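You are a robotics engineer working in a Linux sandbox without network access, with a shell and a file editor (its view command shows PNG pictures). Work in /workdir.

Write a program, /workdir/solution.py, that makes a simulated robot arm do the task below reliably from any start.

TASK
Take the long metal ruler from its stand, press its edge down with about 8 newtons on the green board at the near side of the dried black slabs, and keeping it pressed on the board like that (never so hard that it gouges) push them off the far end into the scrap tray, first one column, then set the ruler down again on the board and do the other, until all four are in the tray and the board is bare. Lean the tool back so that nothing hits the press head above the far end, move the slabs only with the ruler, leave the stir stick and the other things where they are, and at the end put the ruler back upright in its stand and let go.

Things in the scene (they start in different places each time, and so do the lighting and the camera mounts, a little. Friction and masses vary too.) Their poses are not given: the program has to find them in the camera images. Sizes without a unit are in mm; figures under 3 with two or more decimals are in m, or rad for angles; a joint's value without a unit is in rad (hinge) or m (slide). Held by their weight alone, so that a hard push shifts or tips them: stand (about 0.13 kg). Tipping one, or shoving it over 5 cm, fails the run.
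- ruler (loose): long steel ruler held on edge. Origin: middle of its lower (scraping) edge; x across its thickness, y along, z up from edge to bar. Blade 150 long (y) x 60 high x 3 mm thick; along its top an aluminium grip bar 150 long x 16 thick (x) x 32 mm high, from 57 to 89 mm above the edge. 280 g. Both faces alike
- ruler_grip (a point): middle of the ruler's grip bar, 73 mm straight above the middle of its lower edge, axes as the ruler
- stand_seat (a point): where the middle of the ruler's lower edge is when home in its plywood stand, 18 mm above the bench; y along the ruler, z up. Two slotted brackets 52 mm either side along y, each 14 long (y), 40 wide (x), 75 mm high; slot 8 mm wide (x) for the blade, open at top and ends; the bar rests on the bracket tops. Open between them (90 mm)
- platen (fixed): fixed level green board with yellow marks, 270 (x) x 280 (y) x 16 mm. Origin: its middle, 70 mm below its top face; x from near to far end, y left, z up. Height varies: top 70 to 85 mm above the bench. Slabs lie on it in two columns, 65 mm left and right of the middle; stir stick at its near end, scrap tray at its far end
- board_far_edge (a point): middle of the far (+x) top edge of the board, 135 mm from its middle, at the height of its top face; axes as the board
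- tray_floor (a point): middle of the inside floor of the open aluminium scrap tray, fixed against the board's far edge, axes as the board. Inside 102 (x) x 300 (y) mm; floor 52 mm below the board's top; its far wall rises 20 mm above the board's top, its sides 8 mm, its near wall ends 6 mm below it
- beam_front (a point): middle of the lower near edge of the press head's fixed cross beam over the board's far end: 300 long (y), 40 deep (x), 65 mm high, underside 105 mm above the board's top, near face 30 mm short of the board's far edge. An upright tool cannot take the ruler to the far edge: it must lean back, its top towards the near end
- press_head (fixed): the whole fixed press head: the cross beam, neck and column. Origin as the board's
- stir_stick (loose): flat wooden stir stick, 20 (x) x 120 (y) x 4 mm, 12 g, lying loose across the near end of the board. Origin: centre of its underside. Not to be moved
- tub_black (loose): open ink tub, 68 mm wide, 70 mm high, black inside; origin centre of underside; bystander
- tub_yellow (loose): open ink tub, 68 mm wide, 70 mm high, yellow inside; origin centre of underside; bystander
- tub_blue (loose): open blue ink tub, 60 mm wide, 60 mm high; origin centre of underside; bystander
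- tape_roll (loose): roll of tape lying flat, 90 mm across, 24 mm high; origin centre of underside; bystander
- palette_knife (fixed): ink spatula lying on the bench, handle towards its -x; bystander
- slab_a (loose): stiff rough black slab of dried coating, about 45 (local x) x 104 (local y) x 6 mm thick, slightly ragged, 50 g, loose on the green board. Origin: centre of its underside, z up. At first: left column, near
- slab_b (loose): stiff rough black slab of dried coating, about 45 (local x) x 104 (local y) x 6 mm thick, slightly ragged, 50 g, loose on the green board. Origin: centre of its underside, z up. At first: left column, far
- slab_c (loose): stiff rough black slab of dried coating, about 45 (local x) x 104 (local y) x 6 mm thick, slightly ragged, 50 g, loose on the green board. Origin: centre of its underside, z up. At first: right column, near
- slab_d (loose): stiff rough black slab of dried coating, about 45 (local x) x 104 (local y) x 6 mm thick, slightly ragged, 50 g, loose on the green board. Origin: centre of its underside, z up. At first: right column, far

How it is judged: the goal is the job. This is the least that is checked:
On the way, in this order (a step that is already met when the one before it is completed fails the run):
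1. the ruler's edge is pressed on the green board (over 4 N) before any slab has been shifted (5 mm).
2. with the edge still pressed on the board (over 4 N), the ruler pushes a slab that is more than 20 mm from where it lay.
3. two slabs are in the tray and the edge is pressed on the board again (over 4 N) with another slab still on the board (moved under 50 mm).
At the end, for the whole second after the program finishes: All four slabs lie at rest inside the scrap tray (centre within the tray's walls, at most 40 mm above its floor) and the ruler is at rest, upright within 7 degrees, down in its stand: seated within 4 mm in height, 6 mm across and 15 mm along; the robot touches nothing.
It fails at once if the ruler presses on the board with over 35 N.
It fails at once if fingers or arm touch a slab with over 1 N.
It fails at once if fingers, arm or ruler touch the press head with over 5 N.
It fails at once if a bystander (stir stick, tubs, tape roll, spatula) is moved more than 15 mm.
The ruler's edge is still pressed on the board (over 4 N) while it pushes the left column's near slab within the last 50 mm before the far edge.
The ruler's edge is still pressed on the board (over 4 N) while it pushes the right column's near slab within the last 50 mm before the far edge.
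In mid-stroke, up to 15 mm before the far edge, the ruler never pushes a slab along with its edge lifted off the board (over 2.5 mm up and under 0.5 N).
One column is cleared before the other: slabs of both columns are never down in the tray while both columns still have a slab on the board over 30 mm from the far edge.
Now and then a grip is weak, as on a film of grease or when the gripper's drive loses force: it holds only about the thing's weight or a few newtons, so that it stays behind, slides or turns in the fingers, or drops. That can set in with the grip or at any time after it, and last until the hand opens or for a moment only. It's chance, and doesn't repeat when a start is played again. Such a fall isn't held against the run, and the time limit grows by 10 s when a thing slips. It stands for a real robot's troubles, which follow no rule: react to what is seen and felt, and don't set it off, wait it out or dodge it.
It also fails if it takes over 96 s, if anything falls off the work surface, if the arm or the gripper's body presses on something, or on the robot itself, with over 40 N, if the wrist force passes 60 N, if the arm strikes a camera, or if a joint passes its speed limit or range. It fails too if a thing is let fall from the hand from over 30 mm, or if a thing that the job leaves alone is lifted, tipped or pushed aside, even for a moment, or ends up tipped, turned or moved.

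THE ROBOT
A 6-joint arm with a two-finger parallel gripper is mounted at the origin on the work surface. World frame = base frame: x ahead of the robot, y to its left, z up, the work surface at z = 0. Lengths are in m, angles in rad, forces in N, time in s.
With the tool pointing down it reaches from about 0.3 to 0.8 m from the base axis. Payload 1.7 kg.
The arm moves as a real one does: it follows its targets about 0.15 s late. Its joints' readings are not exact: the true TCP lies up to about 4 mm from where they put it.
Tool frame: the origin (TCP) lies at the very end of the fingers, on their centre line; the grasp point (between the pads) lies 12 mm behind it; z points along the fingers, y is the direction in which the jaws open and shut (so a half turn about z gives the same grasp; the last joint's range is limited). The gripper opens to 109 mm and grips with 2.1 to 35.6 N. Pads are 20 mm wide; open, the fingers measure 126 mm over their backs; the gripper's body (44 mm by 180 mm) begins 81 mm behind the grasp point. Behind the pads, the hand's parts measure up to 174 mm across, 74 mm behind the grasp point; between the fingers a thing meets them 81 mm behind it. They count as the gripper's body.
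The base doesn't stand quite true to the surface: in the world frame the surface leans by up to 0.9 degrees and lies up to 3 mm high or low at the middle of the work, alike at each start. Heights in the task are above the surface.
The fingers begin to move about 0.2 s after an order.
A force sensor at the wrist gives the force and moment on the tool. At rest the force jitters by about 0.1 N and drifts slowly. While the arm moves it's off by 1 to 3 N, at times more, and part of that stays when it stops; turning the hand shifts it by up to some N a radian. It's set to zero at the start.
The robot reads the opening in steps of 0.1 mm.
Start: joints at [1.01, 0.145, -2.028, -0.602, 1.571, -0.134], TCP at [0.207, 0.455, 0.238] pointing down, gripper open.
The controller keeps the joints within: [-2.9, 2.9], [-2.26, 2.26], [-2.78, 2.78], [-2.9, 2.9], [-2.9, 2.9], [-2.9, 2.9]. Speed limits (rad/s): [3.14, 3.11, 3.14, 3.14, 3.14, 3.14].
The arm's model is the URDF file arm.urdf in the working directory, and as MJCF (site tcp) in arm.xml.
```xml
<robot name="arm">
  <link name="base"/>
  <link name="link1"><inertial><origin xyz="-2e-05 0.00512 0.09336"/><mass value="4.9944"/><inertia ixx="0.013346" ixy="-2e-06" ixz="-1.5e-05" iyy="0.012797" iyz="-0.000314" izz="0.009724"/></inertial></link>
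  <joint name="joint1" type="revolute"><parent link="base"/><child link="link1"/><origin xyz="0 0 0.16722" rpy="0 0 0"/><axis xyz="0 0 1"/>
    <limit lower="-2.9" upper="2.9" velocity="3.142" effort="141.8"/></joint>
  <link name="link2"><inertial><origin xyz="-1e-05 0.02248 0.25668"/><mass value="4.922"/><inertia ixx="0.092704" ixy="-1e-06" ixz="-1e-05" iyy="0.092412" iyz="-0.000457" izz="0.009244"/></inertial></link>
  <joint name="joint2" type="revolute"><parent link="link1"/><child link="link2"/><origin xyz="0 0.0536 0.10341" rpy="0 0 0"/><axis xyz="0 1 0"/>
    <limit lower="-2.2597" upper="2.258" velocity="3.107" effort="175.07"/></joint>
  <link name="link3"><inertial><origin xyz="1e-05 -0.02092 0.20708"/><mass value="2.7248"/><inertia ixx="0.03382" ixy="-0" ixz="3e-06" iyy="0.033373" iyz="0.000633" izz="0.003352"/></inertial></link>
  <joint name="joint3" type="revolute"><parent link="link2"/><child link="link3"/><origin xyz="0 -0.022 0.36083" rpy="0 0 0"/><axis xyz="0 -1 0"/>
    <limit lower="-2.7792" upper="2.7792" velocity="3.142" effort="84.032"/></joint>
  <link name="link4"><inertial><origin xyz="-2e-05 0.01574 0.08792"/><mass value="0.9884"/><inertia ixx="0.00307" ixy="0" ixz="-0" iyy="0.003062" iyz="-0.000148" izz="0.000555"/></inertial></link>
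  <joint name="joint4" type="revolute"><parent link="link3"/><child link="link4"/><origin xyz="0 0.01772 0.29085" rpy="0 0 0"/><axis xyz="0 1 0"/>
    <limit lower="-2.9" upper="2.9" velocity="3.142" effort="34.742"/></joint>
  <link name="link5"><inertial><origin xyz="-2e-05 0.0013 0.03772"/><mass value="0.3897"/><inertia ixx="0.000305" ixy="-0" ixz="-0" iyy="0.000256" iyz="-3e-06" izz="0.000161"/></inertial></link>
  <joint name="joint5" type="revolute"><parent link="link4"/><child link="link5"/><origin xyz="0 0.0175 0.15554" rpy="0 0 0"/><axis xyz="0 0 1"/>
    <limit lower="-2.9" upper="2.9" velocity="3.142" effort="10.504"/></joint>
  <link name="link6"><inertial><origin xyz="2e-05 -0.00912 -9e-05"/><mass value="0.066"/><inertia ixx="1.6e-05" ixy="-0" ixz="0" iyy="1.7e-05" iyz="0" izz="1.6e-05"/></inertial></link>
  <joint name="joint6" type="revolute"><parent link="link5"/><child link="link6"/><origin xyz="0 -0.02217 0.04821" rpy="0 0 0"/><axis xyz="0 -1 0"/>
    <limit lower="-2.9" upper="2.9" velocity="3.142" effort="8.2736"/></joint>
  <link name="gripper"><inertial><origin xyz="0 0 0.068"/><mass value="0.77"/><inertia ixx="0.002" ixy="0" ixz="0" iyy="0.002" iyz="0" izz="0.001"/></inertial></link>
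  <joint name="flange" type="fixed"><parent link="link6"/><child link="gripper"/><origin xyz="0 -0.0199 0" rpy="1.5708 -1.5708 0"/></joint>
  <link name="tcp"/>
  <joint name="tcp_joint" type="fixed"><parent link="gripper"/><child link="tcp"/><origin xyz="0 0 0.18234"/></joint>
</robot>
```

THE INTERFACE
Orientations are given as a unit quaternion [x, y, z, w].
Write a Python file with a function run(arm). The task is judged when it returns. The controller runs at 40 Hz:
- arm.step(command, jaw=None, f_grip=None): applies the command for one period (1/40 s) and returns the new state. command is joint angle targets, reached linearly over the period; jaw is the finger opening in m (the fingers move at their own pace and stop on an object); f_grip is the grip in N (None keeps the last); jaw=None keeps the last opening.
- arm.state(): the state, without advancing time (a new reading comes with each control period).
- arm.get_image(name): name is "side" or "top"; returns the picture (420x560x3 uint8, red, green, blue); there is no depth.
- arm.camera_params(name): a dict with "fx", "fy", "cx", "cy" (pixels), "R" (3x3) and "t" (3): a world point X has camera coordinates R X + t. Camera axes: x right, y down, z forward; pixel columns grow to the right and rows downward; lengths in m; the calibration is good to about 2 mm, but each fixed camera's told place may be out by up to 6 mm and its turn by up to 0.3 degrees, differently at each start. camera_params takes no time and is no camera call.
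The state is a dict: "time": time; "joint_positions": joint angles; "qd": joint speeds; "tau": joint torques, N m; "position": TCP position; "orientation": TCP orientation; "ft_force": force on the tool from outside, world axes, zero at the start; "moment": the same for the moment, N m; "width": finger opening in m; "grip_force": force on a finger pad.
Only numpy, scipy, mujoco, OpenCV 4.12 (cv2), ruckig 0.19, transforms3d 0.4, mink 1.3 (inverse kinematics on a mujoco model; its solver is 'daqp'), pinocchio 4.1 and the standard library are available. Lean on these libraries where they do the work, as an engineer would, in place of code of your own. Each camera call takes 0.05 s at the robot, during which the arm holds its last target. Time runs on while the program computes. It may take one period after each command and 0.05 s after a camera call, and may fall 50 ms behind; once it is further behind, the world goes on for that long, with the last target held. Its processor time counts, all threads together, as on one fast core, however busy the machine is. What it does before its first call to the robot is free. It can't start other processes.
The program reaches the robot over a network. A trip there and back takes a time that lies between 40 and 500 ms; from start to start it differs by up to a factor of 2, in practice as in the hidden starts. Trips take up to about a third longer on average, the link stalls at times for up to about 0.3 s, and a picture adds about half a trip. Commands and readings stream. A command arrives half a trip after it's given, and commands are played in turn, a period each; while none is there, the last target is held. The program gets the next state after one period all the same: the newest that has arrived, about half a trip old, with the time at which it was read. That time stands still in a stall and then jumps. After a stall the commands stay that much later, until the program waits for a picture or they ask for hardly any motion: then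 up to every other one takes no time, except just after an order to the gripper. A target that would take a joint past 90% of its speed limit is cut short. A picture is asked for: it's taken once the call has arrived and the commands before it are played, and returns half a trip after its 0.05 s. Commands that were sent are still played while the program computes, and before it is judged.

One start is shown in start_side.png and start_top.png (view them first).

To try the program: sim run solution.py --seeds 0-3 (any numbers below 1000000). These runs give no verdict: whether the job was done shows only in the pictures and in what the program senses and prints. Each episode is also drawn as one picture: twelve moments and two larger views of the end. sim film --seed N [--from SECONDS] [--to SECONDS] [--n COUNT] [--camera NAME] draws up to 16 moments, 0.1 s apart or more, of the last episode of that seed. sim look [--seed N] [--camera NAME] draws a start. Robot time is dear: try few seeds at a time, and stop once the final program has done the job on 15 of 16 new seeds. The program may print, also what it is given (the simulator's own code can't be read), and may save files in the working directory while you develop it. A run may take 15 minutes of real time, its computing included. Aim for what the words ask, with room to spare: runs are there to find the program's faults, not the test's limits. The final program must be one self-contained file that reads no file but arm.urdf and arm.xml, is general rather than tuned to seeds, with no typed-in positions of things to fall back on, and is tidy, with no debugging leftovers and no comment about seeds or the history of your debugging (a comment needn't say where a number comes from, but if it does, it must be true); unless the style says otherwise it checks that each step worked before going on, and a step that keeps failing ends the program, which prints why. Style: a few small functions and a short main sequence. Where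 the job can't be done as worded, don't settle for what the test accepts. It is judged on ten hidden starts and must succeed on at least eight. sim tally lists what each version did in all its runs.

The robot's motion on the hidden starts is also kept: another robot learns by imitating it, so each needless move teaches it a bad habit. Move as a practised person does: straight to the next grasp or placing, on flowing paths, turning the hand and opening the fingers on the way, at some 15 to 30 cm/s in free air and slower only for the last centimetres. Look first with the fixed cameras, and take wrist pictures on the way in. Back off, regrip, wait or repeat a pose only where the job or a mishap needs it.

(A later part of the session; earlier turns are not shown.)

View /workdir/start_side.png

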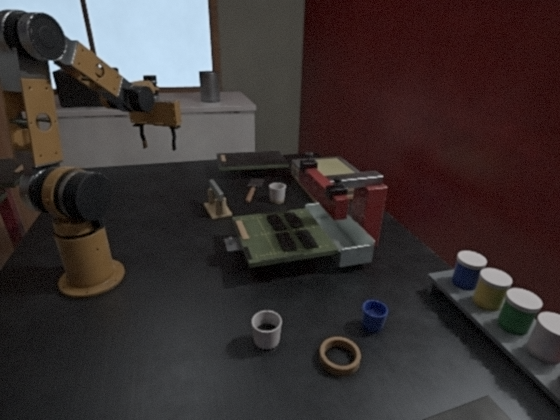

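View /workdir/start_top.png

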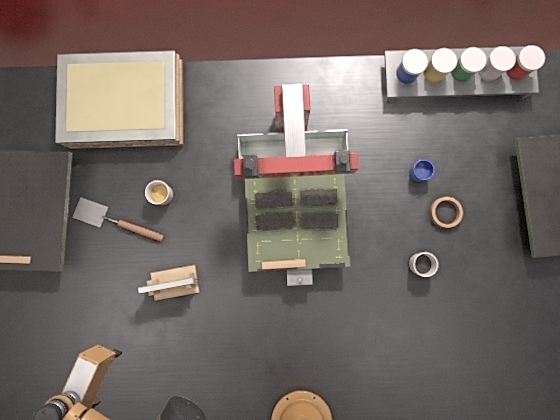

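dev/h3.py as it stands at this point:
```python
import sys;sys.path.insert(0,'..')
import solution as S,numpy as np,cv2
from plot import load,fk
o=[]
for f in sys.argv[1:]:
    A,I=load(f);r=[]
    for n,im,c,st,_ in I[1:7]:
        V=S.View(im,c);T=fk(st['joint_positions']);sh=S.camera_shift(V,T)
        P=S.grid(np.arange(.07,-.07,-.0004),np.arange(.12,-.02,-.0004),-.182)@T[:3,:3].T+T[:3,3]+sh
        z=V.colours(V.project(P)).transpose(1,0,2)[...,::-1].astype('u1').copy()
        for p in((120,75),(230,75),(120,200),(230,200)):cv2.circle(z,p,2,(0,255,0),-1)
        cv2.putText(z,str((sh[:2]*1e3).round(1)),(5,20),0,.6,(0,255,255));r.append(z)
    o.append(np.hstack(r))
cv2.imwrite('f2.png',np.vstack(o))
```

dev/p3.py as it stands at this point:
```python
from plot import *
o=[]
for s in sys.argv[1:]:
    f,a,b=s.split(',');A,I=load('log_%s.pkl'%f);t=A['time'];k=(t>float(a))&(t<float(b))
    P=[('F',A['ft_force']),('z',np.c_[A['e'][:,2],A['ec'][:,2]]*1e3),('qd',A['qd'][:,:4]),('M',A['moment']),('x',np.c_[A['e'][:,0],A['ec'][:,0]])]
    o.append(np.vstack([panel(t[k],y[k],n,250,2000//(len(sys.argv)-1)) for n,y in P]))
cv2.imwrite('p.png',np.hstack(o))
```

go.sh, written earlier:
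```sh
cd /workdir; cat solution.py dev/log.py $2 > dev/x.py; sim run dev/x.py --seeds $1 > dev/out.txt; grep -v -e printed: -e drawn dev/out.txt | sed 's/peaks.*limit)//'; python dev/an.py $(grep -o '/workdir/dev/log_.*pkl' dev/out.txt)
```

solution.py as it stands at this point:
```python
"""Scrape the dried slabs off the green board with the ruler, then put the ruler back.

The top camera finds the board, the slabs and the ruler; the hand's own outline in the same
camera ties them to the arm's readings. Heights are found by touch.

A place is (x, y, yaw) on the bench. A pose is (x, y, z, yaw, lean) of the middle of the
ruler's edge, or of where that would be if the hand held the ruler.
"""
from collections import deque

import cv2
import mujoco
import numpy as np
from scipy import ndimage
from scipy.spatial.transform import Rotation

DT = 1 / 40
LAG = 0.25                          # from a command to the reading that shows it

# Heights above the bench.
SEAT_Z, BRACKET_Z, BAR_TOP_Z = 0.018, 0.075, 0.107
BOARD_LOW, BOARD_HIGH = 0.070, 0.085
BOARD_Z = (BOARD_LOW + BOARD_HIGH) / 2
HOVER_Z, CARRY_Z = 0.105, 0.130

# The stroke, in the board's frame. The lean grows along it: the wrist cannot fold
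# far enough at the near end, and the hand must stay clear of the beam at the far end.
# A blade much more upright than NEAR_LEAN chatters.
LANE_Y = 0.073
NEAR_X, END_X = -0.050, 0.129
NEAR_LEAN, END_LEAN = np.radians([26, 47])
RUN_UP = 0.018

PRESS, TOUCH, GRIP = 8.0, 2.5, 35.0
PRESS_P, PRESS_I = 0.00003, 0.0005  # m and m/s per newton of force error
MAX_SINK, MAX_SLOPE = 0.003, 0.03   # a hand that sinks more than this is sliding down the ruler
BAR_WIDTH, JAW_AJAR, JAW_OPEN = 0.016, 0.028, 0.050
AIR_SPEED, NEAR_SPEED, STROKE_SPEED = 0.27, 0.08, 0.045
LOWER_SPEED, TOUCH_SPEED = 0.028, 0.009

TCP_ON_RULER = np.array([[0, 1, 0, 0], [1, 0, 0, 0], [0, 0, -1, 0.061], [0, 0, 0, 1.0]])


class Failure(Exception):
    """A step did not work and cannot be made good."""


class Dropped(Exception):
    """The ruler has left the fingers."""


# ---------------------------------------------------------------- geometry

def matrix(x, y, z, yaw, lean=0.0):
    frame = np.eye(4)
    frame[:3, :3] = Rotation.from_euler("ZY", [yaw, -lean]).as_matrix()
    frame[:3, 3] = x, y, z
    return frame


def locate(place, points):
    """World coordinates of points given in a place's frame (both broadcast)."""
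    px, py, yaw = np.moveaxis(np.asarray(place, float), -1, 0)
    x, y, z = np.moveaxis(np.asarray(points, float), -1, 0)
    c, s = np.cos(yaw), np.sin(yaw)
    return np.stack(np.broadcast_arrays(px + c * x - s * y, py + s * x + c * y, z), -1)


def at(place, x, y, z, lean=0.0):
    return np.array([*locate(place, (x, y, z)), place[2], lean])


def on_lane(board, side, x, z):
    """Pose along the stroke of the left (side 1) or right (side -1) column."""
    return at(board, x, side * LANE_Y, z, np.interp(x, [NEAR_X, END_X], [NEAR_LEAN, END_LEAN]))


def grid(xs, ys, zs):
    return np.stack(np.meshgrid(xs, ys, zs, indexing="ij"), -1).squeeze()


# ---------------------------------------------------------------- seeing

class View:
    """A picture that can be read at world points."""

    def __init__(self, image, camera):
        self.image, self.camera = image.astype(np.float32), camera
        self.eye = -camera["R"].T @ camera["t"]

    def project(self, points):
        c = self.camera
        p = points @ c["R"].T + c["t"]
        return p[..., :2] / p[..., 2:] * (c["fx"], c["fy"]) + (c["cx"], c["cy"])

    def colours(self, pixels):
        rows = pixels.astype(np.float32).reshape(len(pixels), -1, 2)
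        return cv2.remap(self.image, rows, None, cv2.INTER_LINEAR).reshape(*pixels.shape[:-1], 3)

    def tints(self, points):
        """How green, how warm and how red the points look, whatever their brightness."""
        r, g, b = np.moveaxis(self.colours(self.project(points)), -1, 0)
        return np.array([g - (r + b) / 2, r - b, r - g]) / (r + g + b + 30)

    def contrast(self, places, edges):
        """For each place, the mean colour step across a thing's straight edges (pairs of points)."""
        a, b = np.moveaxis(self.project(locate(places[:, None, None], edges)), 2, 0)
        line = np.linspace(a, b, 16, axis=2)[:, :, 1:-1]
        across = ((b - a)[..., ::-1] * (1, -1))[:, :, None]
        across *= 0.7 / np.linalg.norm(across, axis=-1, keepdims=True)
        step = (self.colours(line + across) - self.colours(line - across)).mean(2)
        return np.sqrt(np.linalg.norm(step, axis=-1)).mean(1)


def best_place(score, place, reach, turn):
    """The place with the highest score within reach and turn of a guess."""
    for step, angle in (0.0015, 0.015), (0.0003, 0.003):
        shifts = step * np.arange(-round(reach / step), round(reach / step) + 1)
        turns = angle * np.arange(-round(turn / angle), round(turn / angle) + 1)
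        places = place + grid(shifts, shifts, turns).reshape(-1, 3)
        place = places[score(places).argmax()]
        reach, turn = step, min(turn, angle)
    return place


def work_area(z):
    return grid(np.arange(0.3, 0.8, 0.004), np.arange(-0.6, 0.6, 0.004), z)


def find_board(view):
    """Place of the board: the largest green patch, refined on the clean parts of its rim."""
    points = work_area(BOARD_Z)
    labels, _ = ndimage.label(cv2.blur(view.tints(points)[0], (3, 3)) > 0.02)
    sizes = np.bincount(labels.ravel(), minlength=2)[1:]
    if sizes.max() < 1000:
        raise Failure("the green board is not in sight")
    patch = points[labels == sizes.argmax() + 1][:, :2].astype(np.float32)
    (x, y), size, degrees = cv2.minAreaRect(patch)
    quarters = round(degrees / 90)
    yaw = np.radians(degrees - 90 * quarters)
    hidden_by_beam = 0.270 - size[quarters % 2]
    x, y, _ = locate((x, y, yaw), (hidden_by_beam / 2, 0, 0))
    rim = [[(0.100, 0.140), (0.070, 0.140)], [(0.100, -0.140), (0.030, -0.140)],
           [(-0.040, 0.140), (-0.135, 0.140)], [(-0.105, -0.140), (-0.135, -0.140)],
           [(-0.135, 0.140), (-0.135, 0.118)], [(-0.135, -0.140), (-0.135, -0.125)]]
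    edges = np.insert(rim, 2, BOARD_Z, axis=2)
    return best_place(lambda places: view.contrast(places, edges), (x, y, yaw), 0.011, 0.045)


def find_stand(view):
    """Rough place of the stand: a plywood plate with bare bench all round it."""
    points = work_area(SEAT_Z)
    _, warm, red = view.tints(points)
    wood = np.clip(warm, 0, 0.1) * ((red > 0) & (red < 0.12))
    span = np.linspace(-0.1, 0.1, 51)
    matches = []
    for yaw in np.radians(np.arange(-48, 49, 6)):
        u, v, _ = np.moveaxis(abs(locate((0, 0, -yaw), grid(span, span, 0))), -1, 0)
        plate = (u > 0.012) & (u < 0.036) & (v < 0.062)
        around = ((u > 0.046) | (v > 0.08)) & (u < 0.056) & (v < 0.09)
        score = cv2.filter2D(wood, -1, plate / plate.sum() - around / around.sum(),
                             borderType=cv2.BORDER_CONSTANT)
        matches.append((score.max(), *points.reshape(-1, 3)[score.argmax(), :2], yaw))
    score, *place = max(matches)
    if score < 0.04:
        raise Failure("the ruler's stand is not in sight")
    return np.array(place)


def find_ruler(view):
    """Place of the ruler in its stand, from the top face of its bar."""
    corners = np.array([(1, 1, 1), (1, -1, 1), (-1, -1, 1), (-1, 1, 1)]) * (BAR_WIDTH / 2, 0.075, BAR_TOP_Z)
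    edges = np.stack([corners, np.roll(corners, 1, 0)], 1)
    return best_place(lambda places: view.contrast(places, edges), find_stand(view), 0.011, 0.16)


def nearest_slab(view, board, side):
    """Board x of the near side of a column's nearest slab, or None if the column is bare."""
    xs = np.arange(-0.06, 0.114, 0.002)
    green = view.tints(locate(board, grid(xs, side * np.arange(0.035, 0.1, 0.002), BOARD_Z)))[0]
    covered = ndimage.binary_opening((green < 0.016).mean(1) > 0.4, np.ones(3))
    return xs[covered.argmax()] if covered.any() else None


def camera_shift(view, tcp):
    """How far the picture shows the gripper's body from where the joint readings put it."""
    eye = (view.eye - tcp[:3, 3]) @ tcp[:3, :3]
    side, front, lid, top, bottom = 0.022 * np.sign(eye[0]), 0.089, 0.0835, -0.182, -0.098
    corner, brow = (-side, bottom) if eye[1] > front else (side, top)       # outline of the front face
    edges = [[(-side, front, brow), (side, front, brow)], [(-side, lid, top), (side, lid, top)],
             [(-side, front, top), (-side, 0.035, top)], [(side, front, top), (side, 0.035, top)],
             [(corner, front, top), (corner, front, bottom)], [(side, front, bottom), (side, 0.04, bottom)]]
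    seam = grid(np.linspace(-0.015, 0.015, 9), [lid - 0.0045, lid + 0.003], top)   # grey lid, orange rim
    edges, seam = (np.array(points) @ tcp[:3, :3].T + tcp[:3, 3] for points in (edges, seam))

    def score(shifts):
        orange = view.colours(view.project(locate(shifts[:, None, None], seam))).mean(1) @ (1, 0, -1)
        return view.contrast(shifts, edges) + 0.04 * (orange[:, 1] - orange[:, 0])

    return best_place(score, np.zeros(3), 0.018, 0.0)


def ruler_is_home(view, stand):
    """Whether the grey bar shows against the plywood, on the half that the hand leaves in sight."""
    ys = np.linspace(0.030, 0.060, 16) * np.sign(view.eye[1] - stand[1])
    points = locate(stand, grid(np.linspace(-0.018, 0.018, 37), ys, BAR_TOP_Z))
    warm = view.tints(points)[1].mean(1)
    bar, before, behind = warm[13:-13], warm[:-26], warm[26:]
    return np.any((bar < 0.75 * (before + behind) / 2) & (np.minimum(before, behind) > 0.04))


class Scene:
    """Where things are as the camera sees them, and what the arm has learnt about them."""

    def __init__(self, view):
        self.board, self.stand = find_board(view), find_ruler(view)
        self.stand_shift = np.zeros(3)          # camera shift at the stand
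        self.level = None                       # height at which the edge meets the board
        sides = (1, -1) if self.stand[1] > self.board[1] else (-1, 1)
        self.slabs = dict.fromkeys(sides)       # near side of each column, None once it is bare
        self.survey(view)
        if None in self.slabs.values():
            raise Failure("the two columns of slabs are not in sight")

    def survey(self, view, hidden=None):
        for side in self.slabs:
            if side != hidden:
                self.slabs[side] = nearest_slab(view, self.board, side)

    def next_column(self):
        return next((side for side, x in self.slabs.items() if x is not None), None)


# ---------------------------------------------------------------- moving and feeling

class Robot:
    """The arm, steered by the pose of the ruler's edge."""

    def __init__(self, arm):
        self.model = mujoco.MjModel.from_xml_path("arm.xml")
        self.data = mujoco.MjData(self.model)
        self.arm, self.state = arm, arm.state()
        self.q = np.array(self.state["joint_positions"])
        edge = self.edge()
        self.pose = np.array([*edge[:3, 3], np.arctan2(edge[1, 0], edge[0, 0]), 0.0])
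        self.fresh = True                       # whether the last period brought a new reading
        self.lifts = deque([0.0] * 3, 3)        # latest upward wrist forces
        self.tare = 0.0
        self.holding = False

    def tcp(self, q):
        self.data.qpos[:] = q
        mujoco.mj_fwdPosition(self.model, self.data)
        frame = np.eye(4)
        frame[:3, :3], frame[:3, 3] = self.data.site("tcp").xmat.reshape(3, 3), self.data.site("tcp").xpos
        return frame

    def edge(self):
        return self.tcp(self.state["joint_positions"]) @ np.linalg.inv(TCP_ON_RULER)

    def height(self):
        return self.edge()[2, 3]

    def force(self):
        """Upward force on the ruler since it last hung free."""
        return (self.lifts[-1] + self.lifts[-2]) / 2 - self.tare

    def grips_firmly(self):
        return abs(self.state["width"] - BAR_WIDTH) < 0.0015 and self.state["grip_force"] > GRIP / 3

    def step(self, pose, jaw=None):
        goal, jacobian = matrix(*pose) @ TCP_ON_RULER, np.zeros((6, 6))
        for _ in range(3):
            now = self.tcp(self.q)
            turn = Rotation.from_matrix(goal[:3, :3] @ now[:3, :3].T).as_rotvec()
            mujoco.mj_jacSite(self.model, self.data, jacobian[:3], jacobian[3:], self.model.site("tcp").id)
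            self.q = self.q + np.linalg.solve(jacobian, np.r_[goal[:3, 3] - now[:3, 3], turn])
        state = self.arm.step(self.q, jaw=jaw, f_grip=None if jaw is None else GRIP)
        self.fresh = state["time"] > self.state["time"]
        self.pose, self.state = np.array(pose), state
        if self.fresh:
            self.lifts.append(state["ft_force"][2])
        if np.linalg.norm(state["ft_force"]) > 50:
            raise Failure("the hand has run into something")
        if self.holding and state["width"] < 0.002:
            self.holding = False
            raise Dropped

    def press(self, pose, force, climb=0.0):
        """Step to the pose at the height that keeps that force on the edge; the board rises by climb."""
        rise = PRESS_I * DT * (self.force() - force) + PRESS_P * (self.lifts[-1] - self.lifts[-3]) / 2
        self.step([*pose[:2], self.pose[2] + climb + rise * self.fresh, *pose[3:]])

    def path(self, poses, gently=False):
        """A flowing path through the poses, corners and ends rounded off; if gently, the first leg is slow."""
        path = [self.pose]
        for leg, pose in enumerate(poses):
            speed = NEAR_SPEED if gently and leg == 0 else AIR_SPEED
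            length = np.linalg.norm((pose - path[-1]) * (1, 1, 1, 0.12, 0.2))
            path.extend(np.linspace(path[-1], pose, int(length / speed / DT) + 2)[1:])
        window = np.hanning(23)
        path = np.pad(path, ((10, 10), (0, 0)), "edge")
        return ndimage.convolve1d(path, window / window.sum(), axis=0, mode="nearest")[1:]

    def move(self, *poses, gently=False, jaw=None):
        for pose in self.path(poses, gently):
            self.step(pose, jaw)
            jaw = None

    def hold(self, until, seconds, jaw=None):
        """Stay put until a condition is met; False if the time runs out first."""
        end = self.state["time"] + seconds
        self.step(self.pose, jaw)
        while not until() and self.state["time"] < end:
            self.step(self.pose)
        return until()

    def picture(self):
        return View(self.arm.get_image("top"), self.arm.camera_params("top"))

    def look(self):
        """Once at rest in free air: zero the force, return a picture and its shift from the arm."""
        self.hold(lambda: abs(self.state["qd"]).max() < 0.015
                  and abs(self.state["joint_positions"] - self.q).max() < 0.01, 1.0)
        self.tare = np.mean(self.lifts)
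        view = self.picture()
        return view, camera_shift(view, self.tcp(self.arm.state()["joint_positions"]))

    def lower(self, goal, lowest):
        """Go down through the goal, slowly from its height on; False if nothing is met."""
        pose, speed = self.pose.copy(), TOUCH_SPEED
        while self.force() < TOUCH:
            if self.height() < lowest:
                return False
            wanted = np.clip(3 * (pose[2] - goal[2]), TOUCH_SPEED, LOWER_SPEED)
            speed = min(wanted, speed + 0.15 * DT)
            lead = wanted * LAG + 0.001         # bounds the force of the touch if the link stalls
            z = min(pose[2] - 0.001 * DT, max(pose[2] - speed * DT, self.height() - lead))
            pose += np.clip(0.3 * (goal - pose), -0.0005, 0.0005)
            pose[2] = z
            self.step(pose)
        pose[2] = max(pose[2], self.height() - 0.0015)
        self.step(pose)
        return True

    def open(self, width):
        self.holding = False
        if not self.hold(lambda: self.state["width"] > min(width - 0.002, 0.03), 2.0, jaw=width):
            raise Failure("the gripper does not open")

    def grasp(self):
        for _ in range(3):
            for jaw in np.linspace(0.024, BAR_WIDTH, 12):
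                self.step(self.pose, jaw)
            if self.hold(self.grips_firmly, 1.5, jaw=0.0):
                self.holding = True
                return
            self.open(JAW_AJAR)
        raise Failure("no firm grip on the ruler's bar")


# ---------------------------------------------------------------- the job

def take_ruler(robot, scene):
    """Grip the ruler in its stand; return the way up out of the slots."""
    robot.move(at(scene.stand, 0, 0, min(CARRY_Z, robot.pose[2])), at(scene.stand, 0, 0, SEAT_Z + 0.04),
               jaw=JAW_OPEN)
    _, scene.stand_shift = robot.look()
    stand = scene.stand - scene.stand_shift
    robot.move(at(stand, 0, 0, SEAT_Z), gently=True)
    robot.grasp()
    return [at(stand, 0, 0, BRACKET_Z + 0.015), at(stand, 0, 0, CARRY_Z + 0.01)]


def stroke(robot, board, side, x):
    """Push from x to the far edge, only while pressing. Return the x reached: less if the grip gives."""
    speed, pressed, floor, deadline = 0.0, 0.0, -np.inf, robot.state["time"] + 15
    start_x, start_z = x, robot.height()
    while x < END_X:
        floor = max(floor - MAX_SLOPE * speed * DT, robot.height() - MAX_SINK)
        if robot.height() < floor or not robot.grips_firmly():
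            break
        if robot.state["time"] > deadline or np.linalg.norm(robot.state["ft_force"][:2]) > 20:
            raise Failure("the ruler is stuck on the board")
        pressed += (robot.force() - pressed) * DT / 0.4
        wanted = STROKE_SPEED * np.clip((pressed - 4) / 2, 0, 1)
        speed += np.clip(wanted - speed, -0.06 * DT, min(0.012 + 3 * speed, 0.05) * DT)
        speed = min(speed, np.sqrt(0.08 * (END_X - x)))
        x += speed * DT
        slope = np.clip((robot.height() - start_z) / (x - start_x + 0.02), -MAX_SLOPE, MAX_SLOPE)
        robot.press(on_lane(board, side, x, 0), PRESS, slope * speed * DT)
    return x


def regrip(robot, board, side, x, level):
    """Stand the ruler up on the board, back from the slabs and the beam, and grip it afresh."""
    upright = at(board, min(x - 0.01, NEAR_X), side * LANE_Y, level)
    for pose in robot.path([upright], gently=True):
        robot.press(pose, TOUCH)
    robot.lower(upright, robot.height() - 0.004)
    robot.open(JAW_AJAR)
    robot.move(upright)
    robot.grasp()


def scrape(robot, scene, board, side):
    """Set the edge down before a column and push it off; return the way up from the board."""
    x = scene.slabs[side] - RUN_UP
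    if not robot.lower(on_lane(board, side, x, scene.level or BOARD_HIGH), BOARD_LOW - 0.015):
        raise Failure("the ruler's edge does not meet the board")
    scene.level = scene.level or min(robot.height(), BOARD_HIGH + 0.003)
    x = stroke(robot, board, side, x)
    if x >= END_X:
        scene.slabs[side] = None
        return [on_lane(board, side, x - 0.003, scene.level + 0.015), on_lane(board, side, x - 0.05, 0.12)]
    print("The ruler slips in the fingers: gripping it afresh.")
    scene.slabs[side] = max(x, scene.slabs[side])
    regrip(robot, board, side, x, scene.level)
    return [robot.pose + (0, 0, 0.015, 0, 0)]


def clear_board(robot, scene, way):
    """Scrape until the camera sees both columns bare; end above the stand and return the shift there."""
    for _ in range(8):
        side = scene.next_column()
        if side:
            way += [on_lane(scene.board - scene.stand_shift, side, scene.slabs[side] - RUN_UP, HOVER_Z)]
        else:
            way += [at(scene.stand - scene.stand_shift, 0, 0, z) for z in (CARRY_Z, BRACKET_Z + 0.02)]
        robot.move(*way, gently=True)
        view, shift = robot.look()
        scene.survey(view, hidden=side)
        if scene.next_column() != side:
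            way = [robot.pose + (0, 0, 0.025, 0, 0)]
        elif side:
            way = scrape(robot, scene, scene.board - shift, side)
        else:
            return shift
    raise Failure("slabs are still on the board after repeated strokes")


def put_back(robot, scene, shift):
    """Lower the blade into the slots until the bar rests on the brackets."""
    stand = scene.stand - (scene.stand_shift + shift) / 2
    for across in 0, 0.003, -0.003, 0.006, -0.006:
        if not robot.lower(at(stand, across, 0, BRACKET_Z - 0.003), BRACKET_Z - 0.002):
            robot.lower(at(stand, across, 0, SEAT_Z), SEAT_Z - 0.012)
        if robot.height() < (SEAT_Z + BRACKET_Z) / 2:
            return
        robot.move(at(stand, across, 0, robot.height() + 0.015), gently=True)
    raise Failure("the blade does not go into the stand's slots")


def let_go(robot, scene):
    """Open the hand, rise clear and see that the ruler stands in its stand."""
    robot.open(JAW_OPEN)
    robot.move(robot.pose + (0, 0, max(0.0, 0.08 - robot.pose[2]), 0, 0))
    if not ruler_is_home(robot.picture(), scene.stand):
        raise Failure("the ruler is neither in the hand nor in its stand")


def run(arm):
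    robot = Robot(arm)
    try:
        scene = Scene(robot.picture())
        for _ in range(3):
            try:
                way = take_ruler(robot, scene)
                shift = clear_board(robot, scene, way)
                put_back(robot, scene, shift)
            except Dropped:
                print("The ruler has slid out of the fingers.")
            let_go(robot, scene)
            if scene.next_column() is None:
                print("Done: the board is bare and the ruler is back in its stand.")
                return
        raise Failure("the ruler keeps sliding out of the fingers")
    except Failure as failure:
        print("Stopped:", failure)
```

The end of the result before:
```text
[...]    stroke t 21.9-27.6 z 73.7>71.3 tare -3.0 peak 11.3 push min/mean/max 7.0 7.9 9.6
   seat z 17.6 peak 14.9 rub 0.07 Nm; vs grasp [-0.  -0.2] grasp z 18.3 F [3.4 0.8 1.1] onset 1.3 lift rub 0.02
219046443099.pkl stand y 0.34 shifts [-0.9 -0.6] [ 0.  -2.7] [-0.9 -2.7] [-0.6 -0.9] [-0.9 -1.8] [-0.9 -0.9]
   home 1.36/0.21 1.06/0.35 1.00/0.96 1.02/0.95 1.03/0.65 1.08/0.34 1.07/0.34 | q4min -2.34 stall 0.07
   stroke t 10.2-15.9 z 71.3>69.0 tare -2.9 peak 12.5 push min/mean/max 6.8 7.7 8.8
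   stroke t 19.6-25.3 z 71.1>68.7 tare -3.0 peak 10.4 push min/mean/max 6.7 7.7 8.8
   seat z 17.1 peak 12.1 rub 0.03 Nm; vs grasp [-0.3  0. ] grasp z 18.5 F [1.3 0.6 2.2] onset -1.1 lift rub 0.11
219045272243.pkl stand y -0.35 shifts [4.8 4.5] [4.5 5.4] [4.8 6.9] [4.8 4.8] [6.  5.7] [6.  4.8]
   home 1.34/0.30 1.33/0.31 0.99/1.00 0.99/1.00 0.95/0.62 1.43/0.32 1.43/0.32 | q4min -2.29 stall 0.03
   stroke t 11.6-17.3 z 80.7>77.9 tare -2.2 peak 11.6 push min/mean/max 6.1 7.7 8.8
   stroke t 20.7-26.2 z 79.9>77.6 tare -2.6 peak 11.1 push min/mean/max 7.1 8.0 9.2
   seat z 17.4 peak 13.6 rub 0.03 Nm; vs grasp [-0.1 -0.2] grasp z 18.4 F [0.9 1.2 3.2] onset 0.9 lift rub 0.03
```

```bash
cd /workdir/dev; python h3.py log_218686971640.pkl log_219046443099.pkl log_218667959795.pkl
cat > inj.py <<'E'

_step=_Log.step
def _inj(s,q,jaw=None,f_grip=None):
    if not hasattr(s,'ph'):
        s.ph=0; s.n=0; s.up=True
        import os
        for s.mode in range(9):
            try: os.mkdir('/workdir/dev/m%d'%s.mode); break
            except OSError: pass
    if s.L:
        st=s.L[-1]; lean=np.degrees(np.arccos(-Rotation.from_quat(st['orientation']).as_matrix()[2,2])); on=st['ft_force'][2]>3 and lean>20
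        if on and s.up: s.n+=1; s.up=False
        if st['position'][2]>.15: s.up=True
        trig=[on and lean>34, on and s.n==2 and lean>43, lean>10][s.mode%3]
        if s.ph==0 and trig: s.ph=1; print('inject',s.mode,st['time']); jaw,f_grip=0.,3.
        elif s.ph==1 and jaw: s.ph=2
    st=_step(s,q,jaw,f_grip)
    return dict(st,grip_force=35.) if s.ph==1 and s.mode!=1 else st
_Log.step=_inj
E
rm -rf m[0-9]; sh go.sh 22-24 dev/inj.py
```

View /workdir/dev/f2.png

```text
seed 22: ran (28.66 s, 0.11 s of it while the program computed)
  : {'wrist_N': 12.55, 'joint_speed': 0.36}
    inject 0 12.525
    The ruler slips in the fingers: gripping it afresh.
    Stopped: no firm grip on the ruler's bar
    /workdir/dev/log_219208962248.pkl
seed 23: ran (38.83 s, 0.11 s of it while the program computed)
  : {'wrist_N': 15.09, 'joint_speed': 0.37}
    inject 1 26.4167
    The ruler slips in the fingers: gripping it afresh.
    Stopped: no firm grip on the ruler's bar
    /workdir/dev/log_219210318223.pkl
seed 24: ran (43.98 s, 0.11 s of it while the program computed)
  : {'wrist_N': 13.74, 'joint_speed': 0.85}
    inject 2 6.1417
    The ruler slips in the fingers: gripping it afresh.
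    Done: the board is bare and the ruler is back in its stand.
    /workdir/dev/log_219210198906.pkl
3 run
219208962248.pkl stand y 0.35 shifts [-1.5  1.5] [-1.5 -0.3] [-1.5 -0.9]
   home 1.52/0.07 1.43/0.08 0.95/1.02 0.95/1.02 | q4min -2.33 stall 0.27
   stroke t 9.9-15.5 z 79.5>72.3 tare -3.0 peak 16.5 push min/mean/max 3.5 5.9 9.9
219210318223.pkl stand y -0.35 shifts [-1.2 -3.9] [ 0.6 -3. ] [ 0.9 -1.8] [ 0.6 -2.1]
   home 1.45/0.19 1.38/0.20 1.01/0.94 1.01/0.94 1.01/0.94 | q4min -2.31 stall 0.23
   stroke t 12.6-18.5 z 71.9>69.2 tare -2.4 peak 14.8 push min/mean/max 4.5 7.9 11.0
   stroke t 22.1-26.9 z 71.3>68.1 tare -2.5 peak 16.6 push min/mean/max 4.8 8.0 8.9
219210198906.pkl stand y 0.36 shifts [-6.  9.] [-4.5  9. ] [-6.   8.7] [-3.9  8.7] [-6.3  8.1] [-6.3  7.2] [-6.3  8.1]
   home 1.66/0.00 0.93/0.34 1.00/0.98 1.00/0.98 0.99/0.98 0.76/0.47 1.17/0.26 1.18/0.25 | q4min -2.31 stall 0.25
   stroke t 9.7-11.9 z 78.1>74.3 tare -3.1 peak 7.0 push min/mean/max 3.2 5.2 6.4
   stroke t 18.9-24.6 z 77.8>75.7 tare -3.0 peak 14.7 push min/mean/max 5.2 7.8 10.0
   stroke t 28.1-33.8 z 77.9>75.5 tare -2.8 peak 13.0 push min/mean/max 6.7 7.8 9.4
   seat z 17.0 peak 15.0 rub 0.01 Nm; vs grasp [0.2 0.3] grasp z 18.4 F [2.  1.1 1. ] onset 0.7 lift rub 0.03
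```

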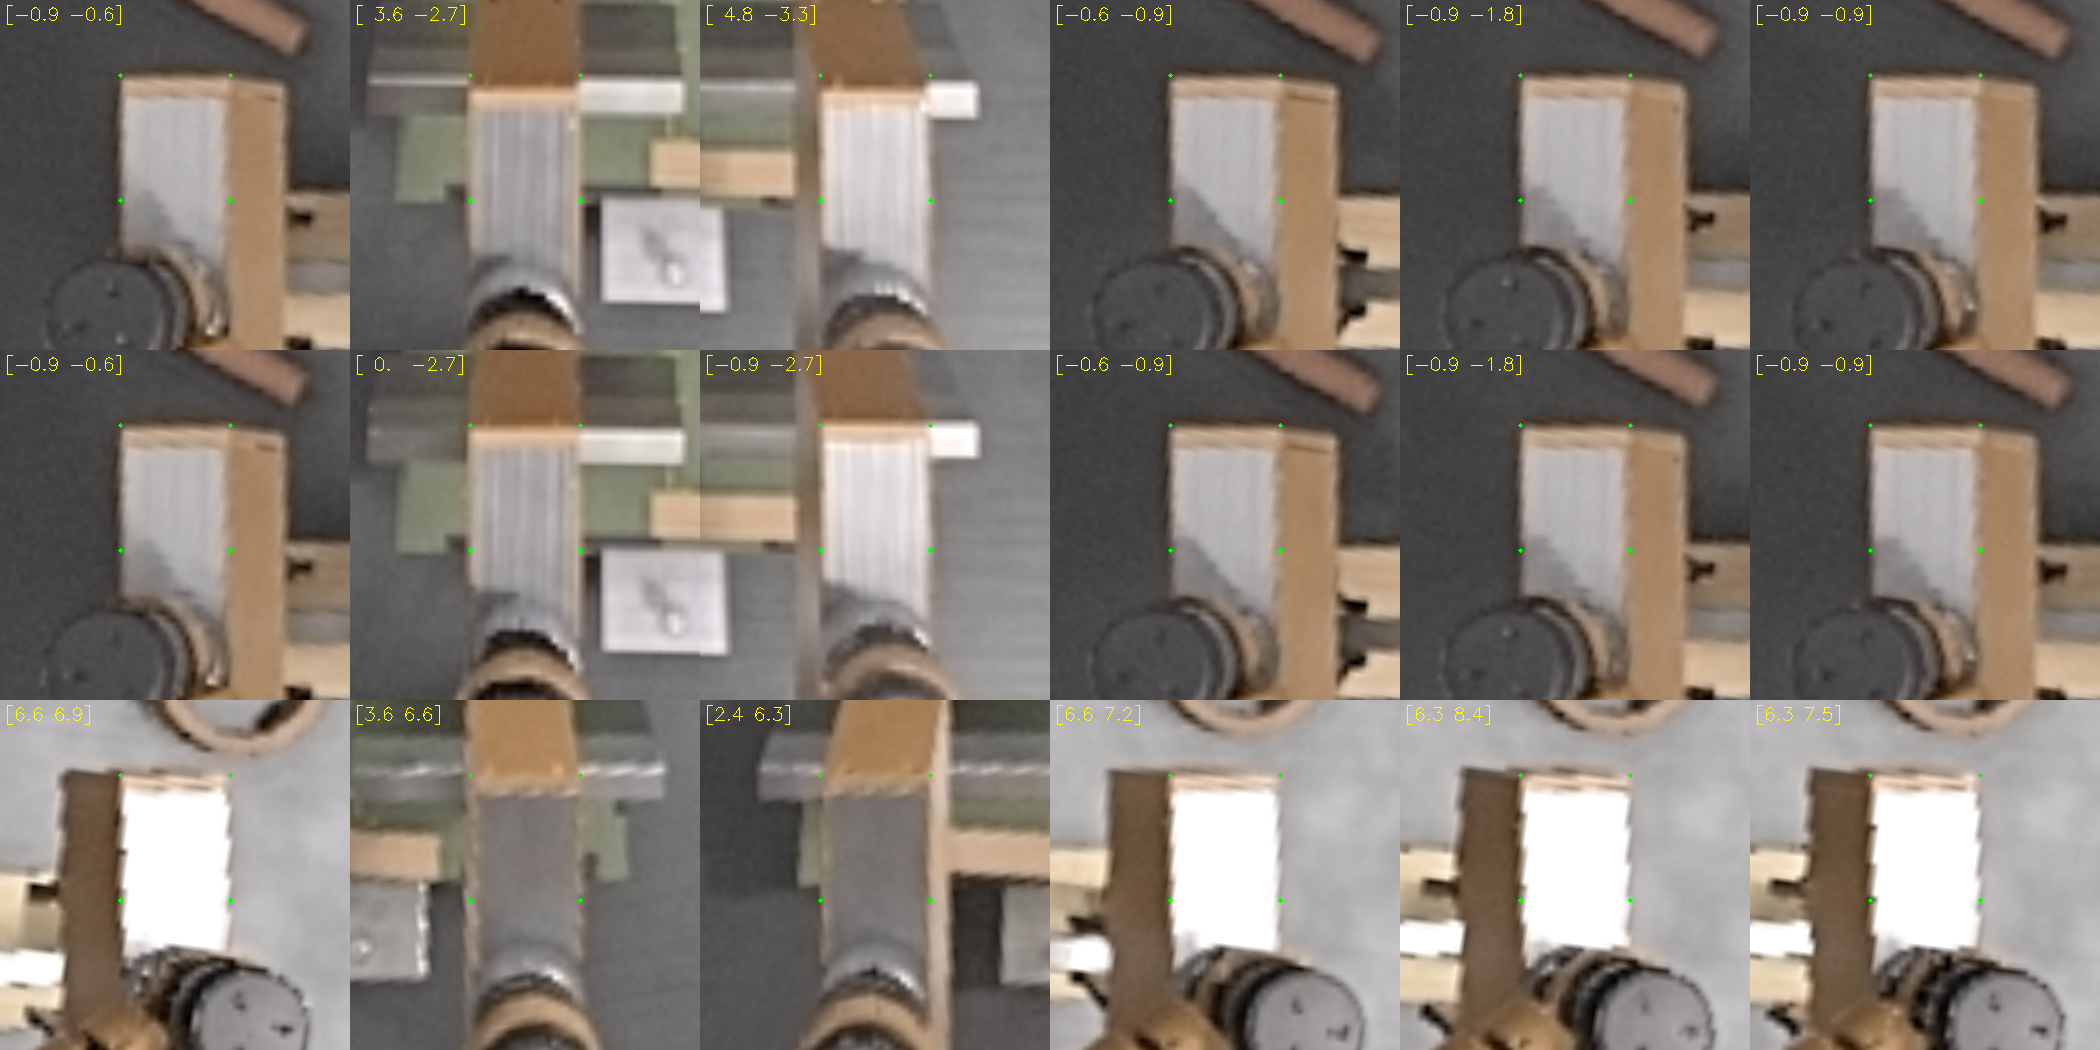

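```bash
cd /workdir/dev; sed -i "s/('x',np.c_/('w',A['width']*1e3),('x',np.c_/" p3.py; python p3.py 219208962248,12,21 219210318223,26,33 219210198906,9,17; cd ..; sim film --seed 22 --from 14 --to 20 --n 12
```

View /workdir/dev/p.png

```text
picture: /workdir/pics/part_0_22.png
```

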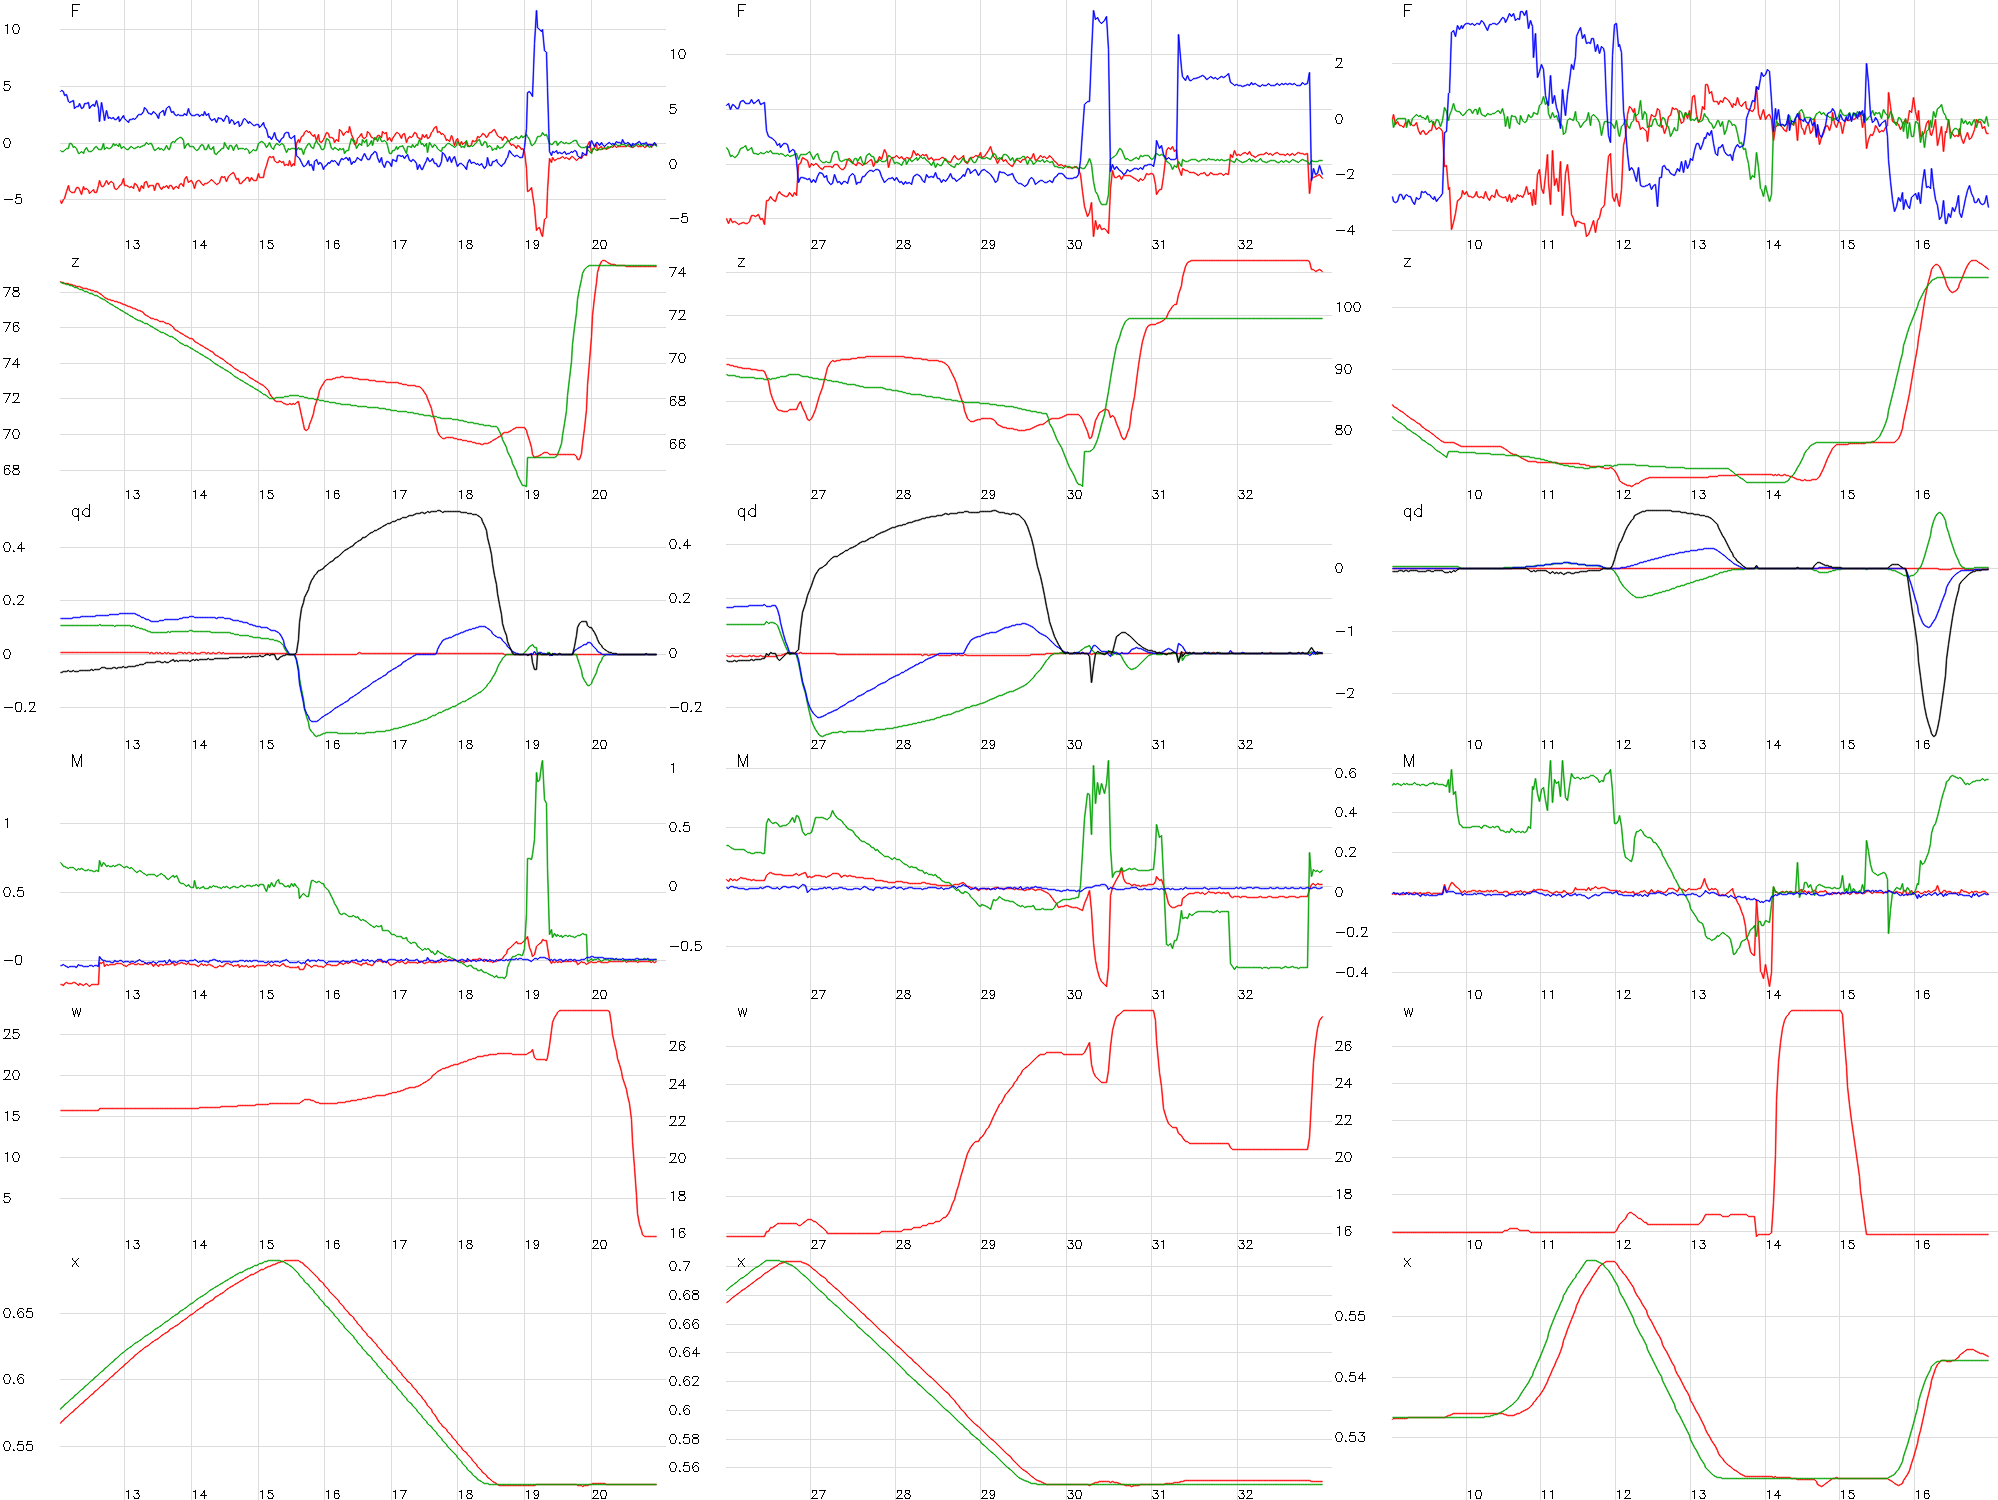

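```bash
cd /workdir; python - <<'E'
s=open('solution.py').read()
def R(a,b):
    global s
    assert a in s,a
    s=s.replace(a,b)
R('''    upright = at(board, min(x - 0.01, NEAR_X), side * LANE_Y, level)
    for pose in robot.path([upright], gently=True):
        robot.press(pose, TOUCH)
''','''    x = min(x - 0.005, UPRIGHT_X)
    upright = at(board, x, side * LANE_Y, level)
    # Dragging pries weak fingers apart; the short push forward settles the bar between them again.
    for goal in on_lane(board, side, x - 0.01, level), on_lane(board, side, x, level), upright:
        for pose in robot.path([goal], gently=True):
            robot.press(pose, TOUCH)
''')
R("RUN_UP = 0.018\n","RUN_UP = 0.018                      # the edge is set down this far before the slab\nUPRIGHT_X = -0.015                  # up to here an upright hand is clear of the beam\n")
R("0.003, 0.03   # a hand that sinks more than this","0.0025, 0.022  # a hand that sinks more")
R("0.12, 0.2))","0.12, 0.35))")
R("    scene.level = scene.level or min(robot.height(), BOARD_HIGH + 0.003)\n","    if scene.level is None:                     # too high a touch means the ruler has slid down\n        scene.level = robot.height() if robot.height() < BOARD_HIGH + 0.005 else BOARD_Z\n")
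R('''    edges = [[(-side, front, brow), (side, front, brow)], [(-side, lid, top), (side, lid, top)],
             [(-side, front, top), (-side, 0.035, top)], [(side, front, top), (side, 0.035, top)],
             [(corner, front, top), (corner, front, bottom)], [(side, front, bottom), (side, 0.04, bottom)]]
''','''    edges = [[(-side, y, z), (side, y, z)] for y, z in ((lid, top), (front, top), (front, brow))]
    edges += [[(x, front, z), (x, 0.04, z)] for x, z in ((-side, top), (side, top), (side, bottom))]
    edges += [[(corner, front, top), (corner, front, bottom)]]
''')
open('solution.py','w').write(s)
E
cd dev; python an.py log_21[789]*.pkl 2>&1| grep shifts | cut -c1-120; rm -rf m[0-9]; sh go.sh 22-23 dev/inj.py
```

```text
217022205472.pkl stand y -0.34 shifts [ 4.2 -3.9] [ 1.8 -2.7] [ 1.5 -1.2] [ 4.2 -3.6] [ 3.6 -2.7]
217022476978.pkl stand y -0.34 shifts [-3.3  3.3] [-3.   1.8] [-3.3  1.5] [-3.3  3. ] [-3.6  4.5]
217024316505.pkl stand y -0.34 shifts [8.7 0.3] [6.6 0.9] [6.6 2.1] [7.5 0.9] [7.8 1.2]
217028692844.pkl stand y -0.35 shifts [0.  1.8] [-0.9  2.1] [-0.3  2.1] [0.  2.4] [-0.3  3. ]
217756170754.pkl stand y 0.33 shifts [-2.1 -0.6] [-1.8 -0.3] [-1.2 -0.6] [-2.1 -0.6] [-2.7 -1.5] [-2.4 -0.9]
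217757368204.pkl stand y 0.36 shifts [7.2 4.8] [7.2 4.8] [7.5 4.2] [6.6 4.5] [5.7 3.6] [6.  4.2]
217757800805.pkl stand y 0.34 shifts [0.9 0. ] [ 1.2 -0.6] [ 0.6 -0.6] [ 1.2 -0.3] [ 0.9 -0.9] [ 0.9 -0.3]
217757986539.pkl stand y 0.35 shifts [-3.6  0.9] [-2.1  0. ] [-0.9 -0.6] [-3.9  0. ] [-3.9 -0.6] [-3.6  0. ]
218554925155.pkl stand y 0.35 shifts [2.7 5.7] [3.3 4.5] [3.6 4.8] [3.  5.1] [2.1 4.5] [2.1 4.8]
218555313118.pkl stand y 0.34 shifts [1.5 5.4] [0.  3.9] [-0.3  3.3] [1.5 4.5] [0.3 3.9] [1.2 4.8]
218555579945.pkl stand y -0.35 shifts [0.3 0.3] [0.9 0.3] [0.  0.6] [0.6 0.9] [0.  1.8] [0.  0.9]
218562199792.pkl stand y 0.36 shifts [-6.9  1.5] [-7.2  0.9] [-6.9  1.2] [-5.7  0.6] [-4.8  0.3] [-6.9  1.2] [-7.2  0.3]
218573542976.pkl stand y -0.35 shifts [0.6 4.2] [-0.9  5.7] [-2.1  6.9] [0.9 4.8] [0.3 5.4] [0.6 4.5]
218574277949.pkl stand y 0.34 shifts [-0.9  5.1] [0.6 4.5] [0.6 3. ] [-0.6  4.5] [-1.5  3.6] [0.  3.6]
218665806488.pkl stand y -0.34 shifts [-2.1 -3.6] [-2.7 -2.4] [-3.  -2.1] [-2.1 -3.3] [-2.4 -2.4] [-2.4 -3.3]
218666632821.pkl stand y -0.34 shifts [-4.8  6.6] [-4.8  6.3] [-5.4  8.4] [-4.2  7.2] [-4.8  8.1] [-4.8  6.9]
218667959795.pkl stand y -0.33 shifts [6.9 6.9] [4.2 6.3] [3.6 6. ] [6.9 7.2] [6.3 8.4] [6.6 7.5]
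218669485343.pkl stand y -0.35 shifts [3.3 4.8] [1.8 3. ] [1.5 2.7] [3.3 5.4] [2.7 6. ] [3.  4.8]
218686971640.pkl stand y 0.34 shifts [-0.9 -0.6] [-0.3 -2.7] [ 0. -3.] [-0.6 -0.9] [-0.9 -1.8] [-0.9 -0.9]
218687209658.pkl stand y -0.35 shifts [6.3 4.5] [4.2 5.4] [4.5 6.6] [6.3 4.5] [6.  5.7] [6.  4.8]
219045272243.pkl stand y -0.35 shifts [6.3 4.5] [4.5 5.7] [4.8 6.9] [6.3 4.8] [6.  5.7] [6.  5.1]
219046308370.pkl stand y -0.33 shifts [6.9 6.9] [5.1 7.2] [4.2 6. ] [6.9 7.2] [6.3 8.7] [6.6 7.5]
219046443099.pkl stand y 0.34 shifts [-0.9 -0.3] [ 0.  -2.7] [ 0.  -2.7] [-0.6 -0.9] [-0.9 -1.8] [-0.9 -0.9]
219208962248.pkl stand y 0.35 shifts [-1.2  1.5] [-1.8 -0.3] [-1.2 -0.9]
219210198906.pkl stand y 0.36 shifts [-6.  9.] [-4.5  9. ] [-4.2  8.7] [-3.9  8.7] [-6.3  8.1] [-6.6  7.2] [-6.3  8.1]
219210318223.pkl stand y -0.35 shifts [-0.6 -3.9] [ 0.3 -3. ] [ 0.6 -1.8] [ 0.6 -2.1]
seed 22: ran (50.82 s, 0.17 s of it while the program computed)
  : {'wrist_N': 15.7, 'joint_speed': 0.42}
    inject 1 24.7333
    The ruler slips in the fingers: gripping it afresh.
    Done: the board is bare and the ruler is back in its stand.
    /workdir/dev/log_219292912995.pkl
seed 23: ran (51.21 s, 0.16 s of it while the program computed)
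  : {'wrist_N': 15.92, 'joint_speed': 0.5}
    inject 0 15.4
    The ruler slips in the fingers: gripping it afresh.
    Done: the board is bare and the ruler is back in its stand.
    /workdir/dev/log_219297847967.pkl
2 run
219292912995.pkl stand y 0.35 shifts [-1.2  1.5] [-1.8 -0.3] [-0.9 -1.2] [-1.5 -1.8] [-1.5  1.2] [-1.5  0. ] [-1.8  0.9]
   home 1.52/0.07 1.43/0.08 0.95/1.01 0.95/1.01 0.95/1.01 1.28/0.17 1.28/0.09 1.29/0.08 | q4min -2.34 stall 0.27
   stroke t 10.9-16.6 z 71.0>68.4 tare -3.0 peak 15.3 push min/mean/max 4.1 7.8 12.3
   stroke t 20.5-25.2 z 70.4>67.2 tare -2.7 peak 15.3 push min/mean/max 4.4 7.8 9.5
   stroke t 37.8-40.5 z 69.3>68.6 tare -2.8 peak 13.8 push min/mean/max 9.6 11.9 13.8
   seat z 17.9 peak 15.7 rub 0.01 Nm; vs grasp [0.1 0.1] grasp z 18.4 F [0.3 0.4 1.9] onset -0.0 lift rub 0.14
219297847967.pkl stand y -0.35 shifts [-0.6 -3.9] [ 0.3 -2.7] [ 0.3 -2.7] [ 0.6 -1.8] [-0.6 -3. ] [-0.9 -2.4] [-0.9 -3.3]
   home 1.45/0.19 1.39/0.20 1.02/0.94 1.01/0.94 1.01/0.94 1.20/0.37 1.38/0.21 1.38/0.21 | q4min -2.31 stall 0.24
   stroke t 12.7-17.0 z 71.9>70.0 tare -2.4 peak 17.8 push min/mean/max 1.3 6.4 11.2
   stroke t 28.1-31.9 z 71.4>69.8 tare -2.2 peak 11.7 push min/mean/max 7.2 8.1 9.0
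   stroke t 35.4-41.3 z 72.2>69.6 tare -2.4 peak 9.7 push min/mean/max 7.3 8.1 9.0
   seat z 18.3 peak 12.6 rub 0.02 Nm; vs grasp [-0.  -0.4] grasp z 18.4 F [2.3 2.7 3.4] onset 0.4 lift rub 0.02
```

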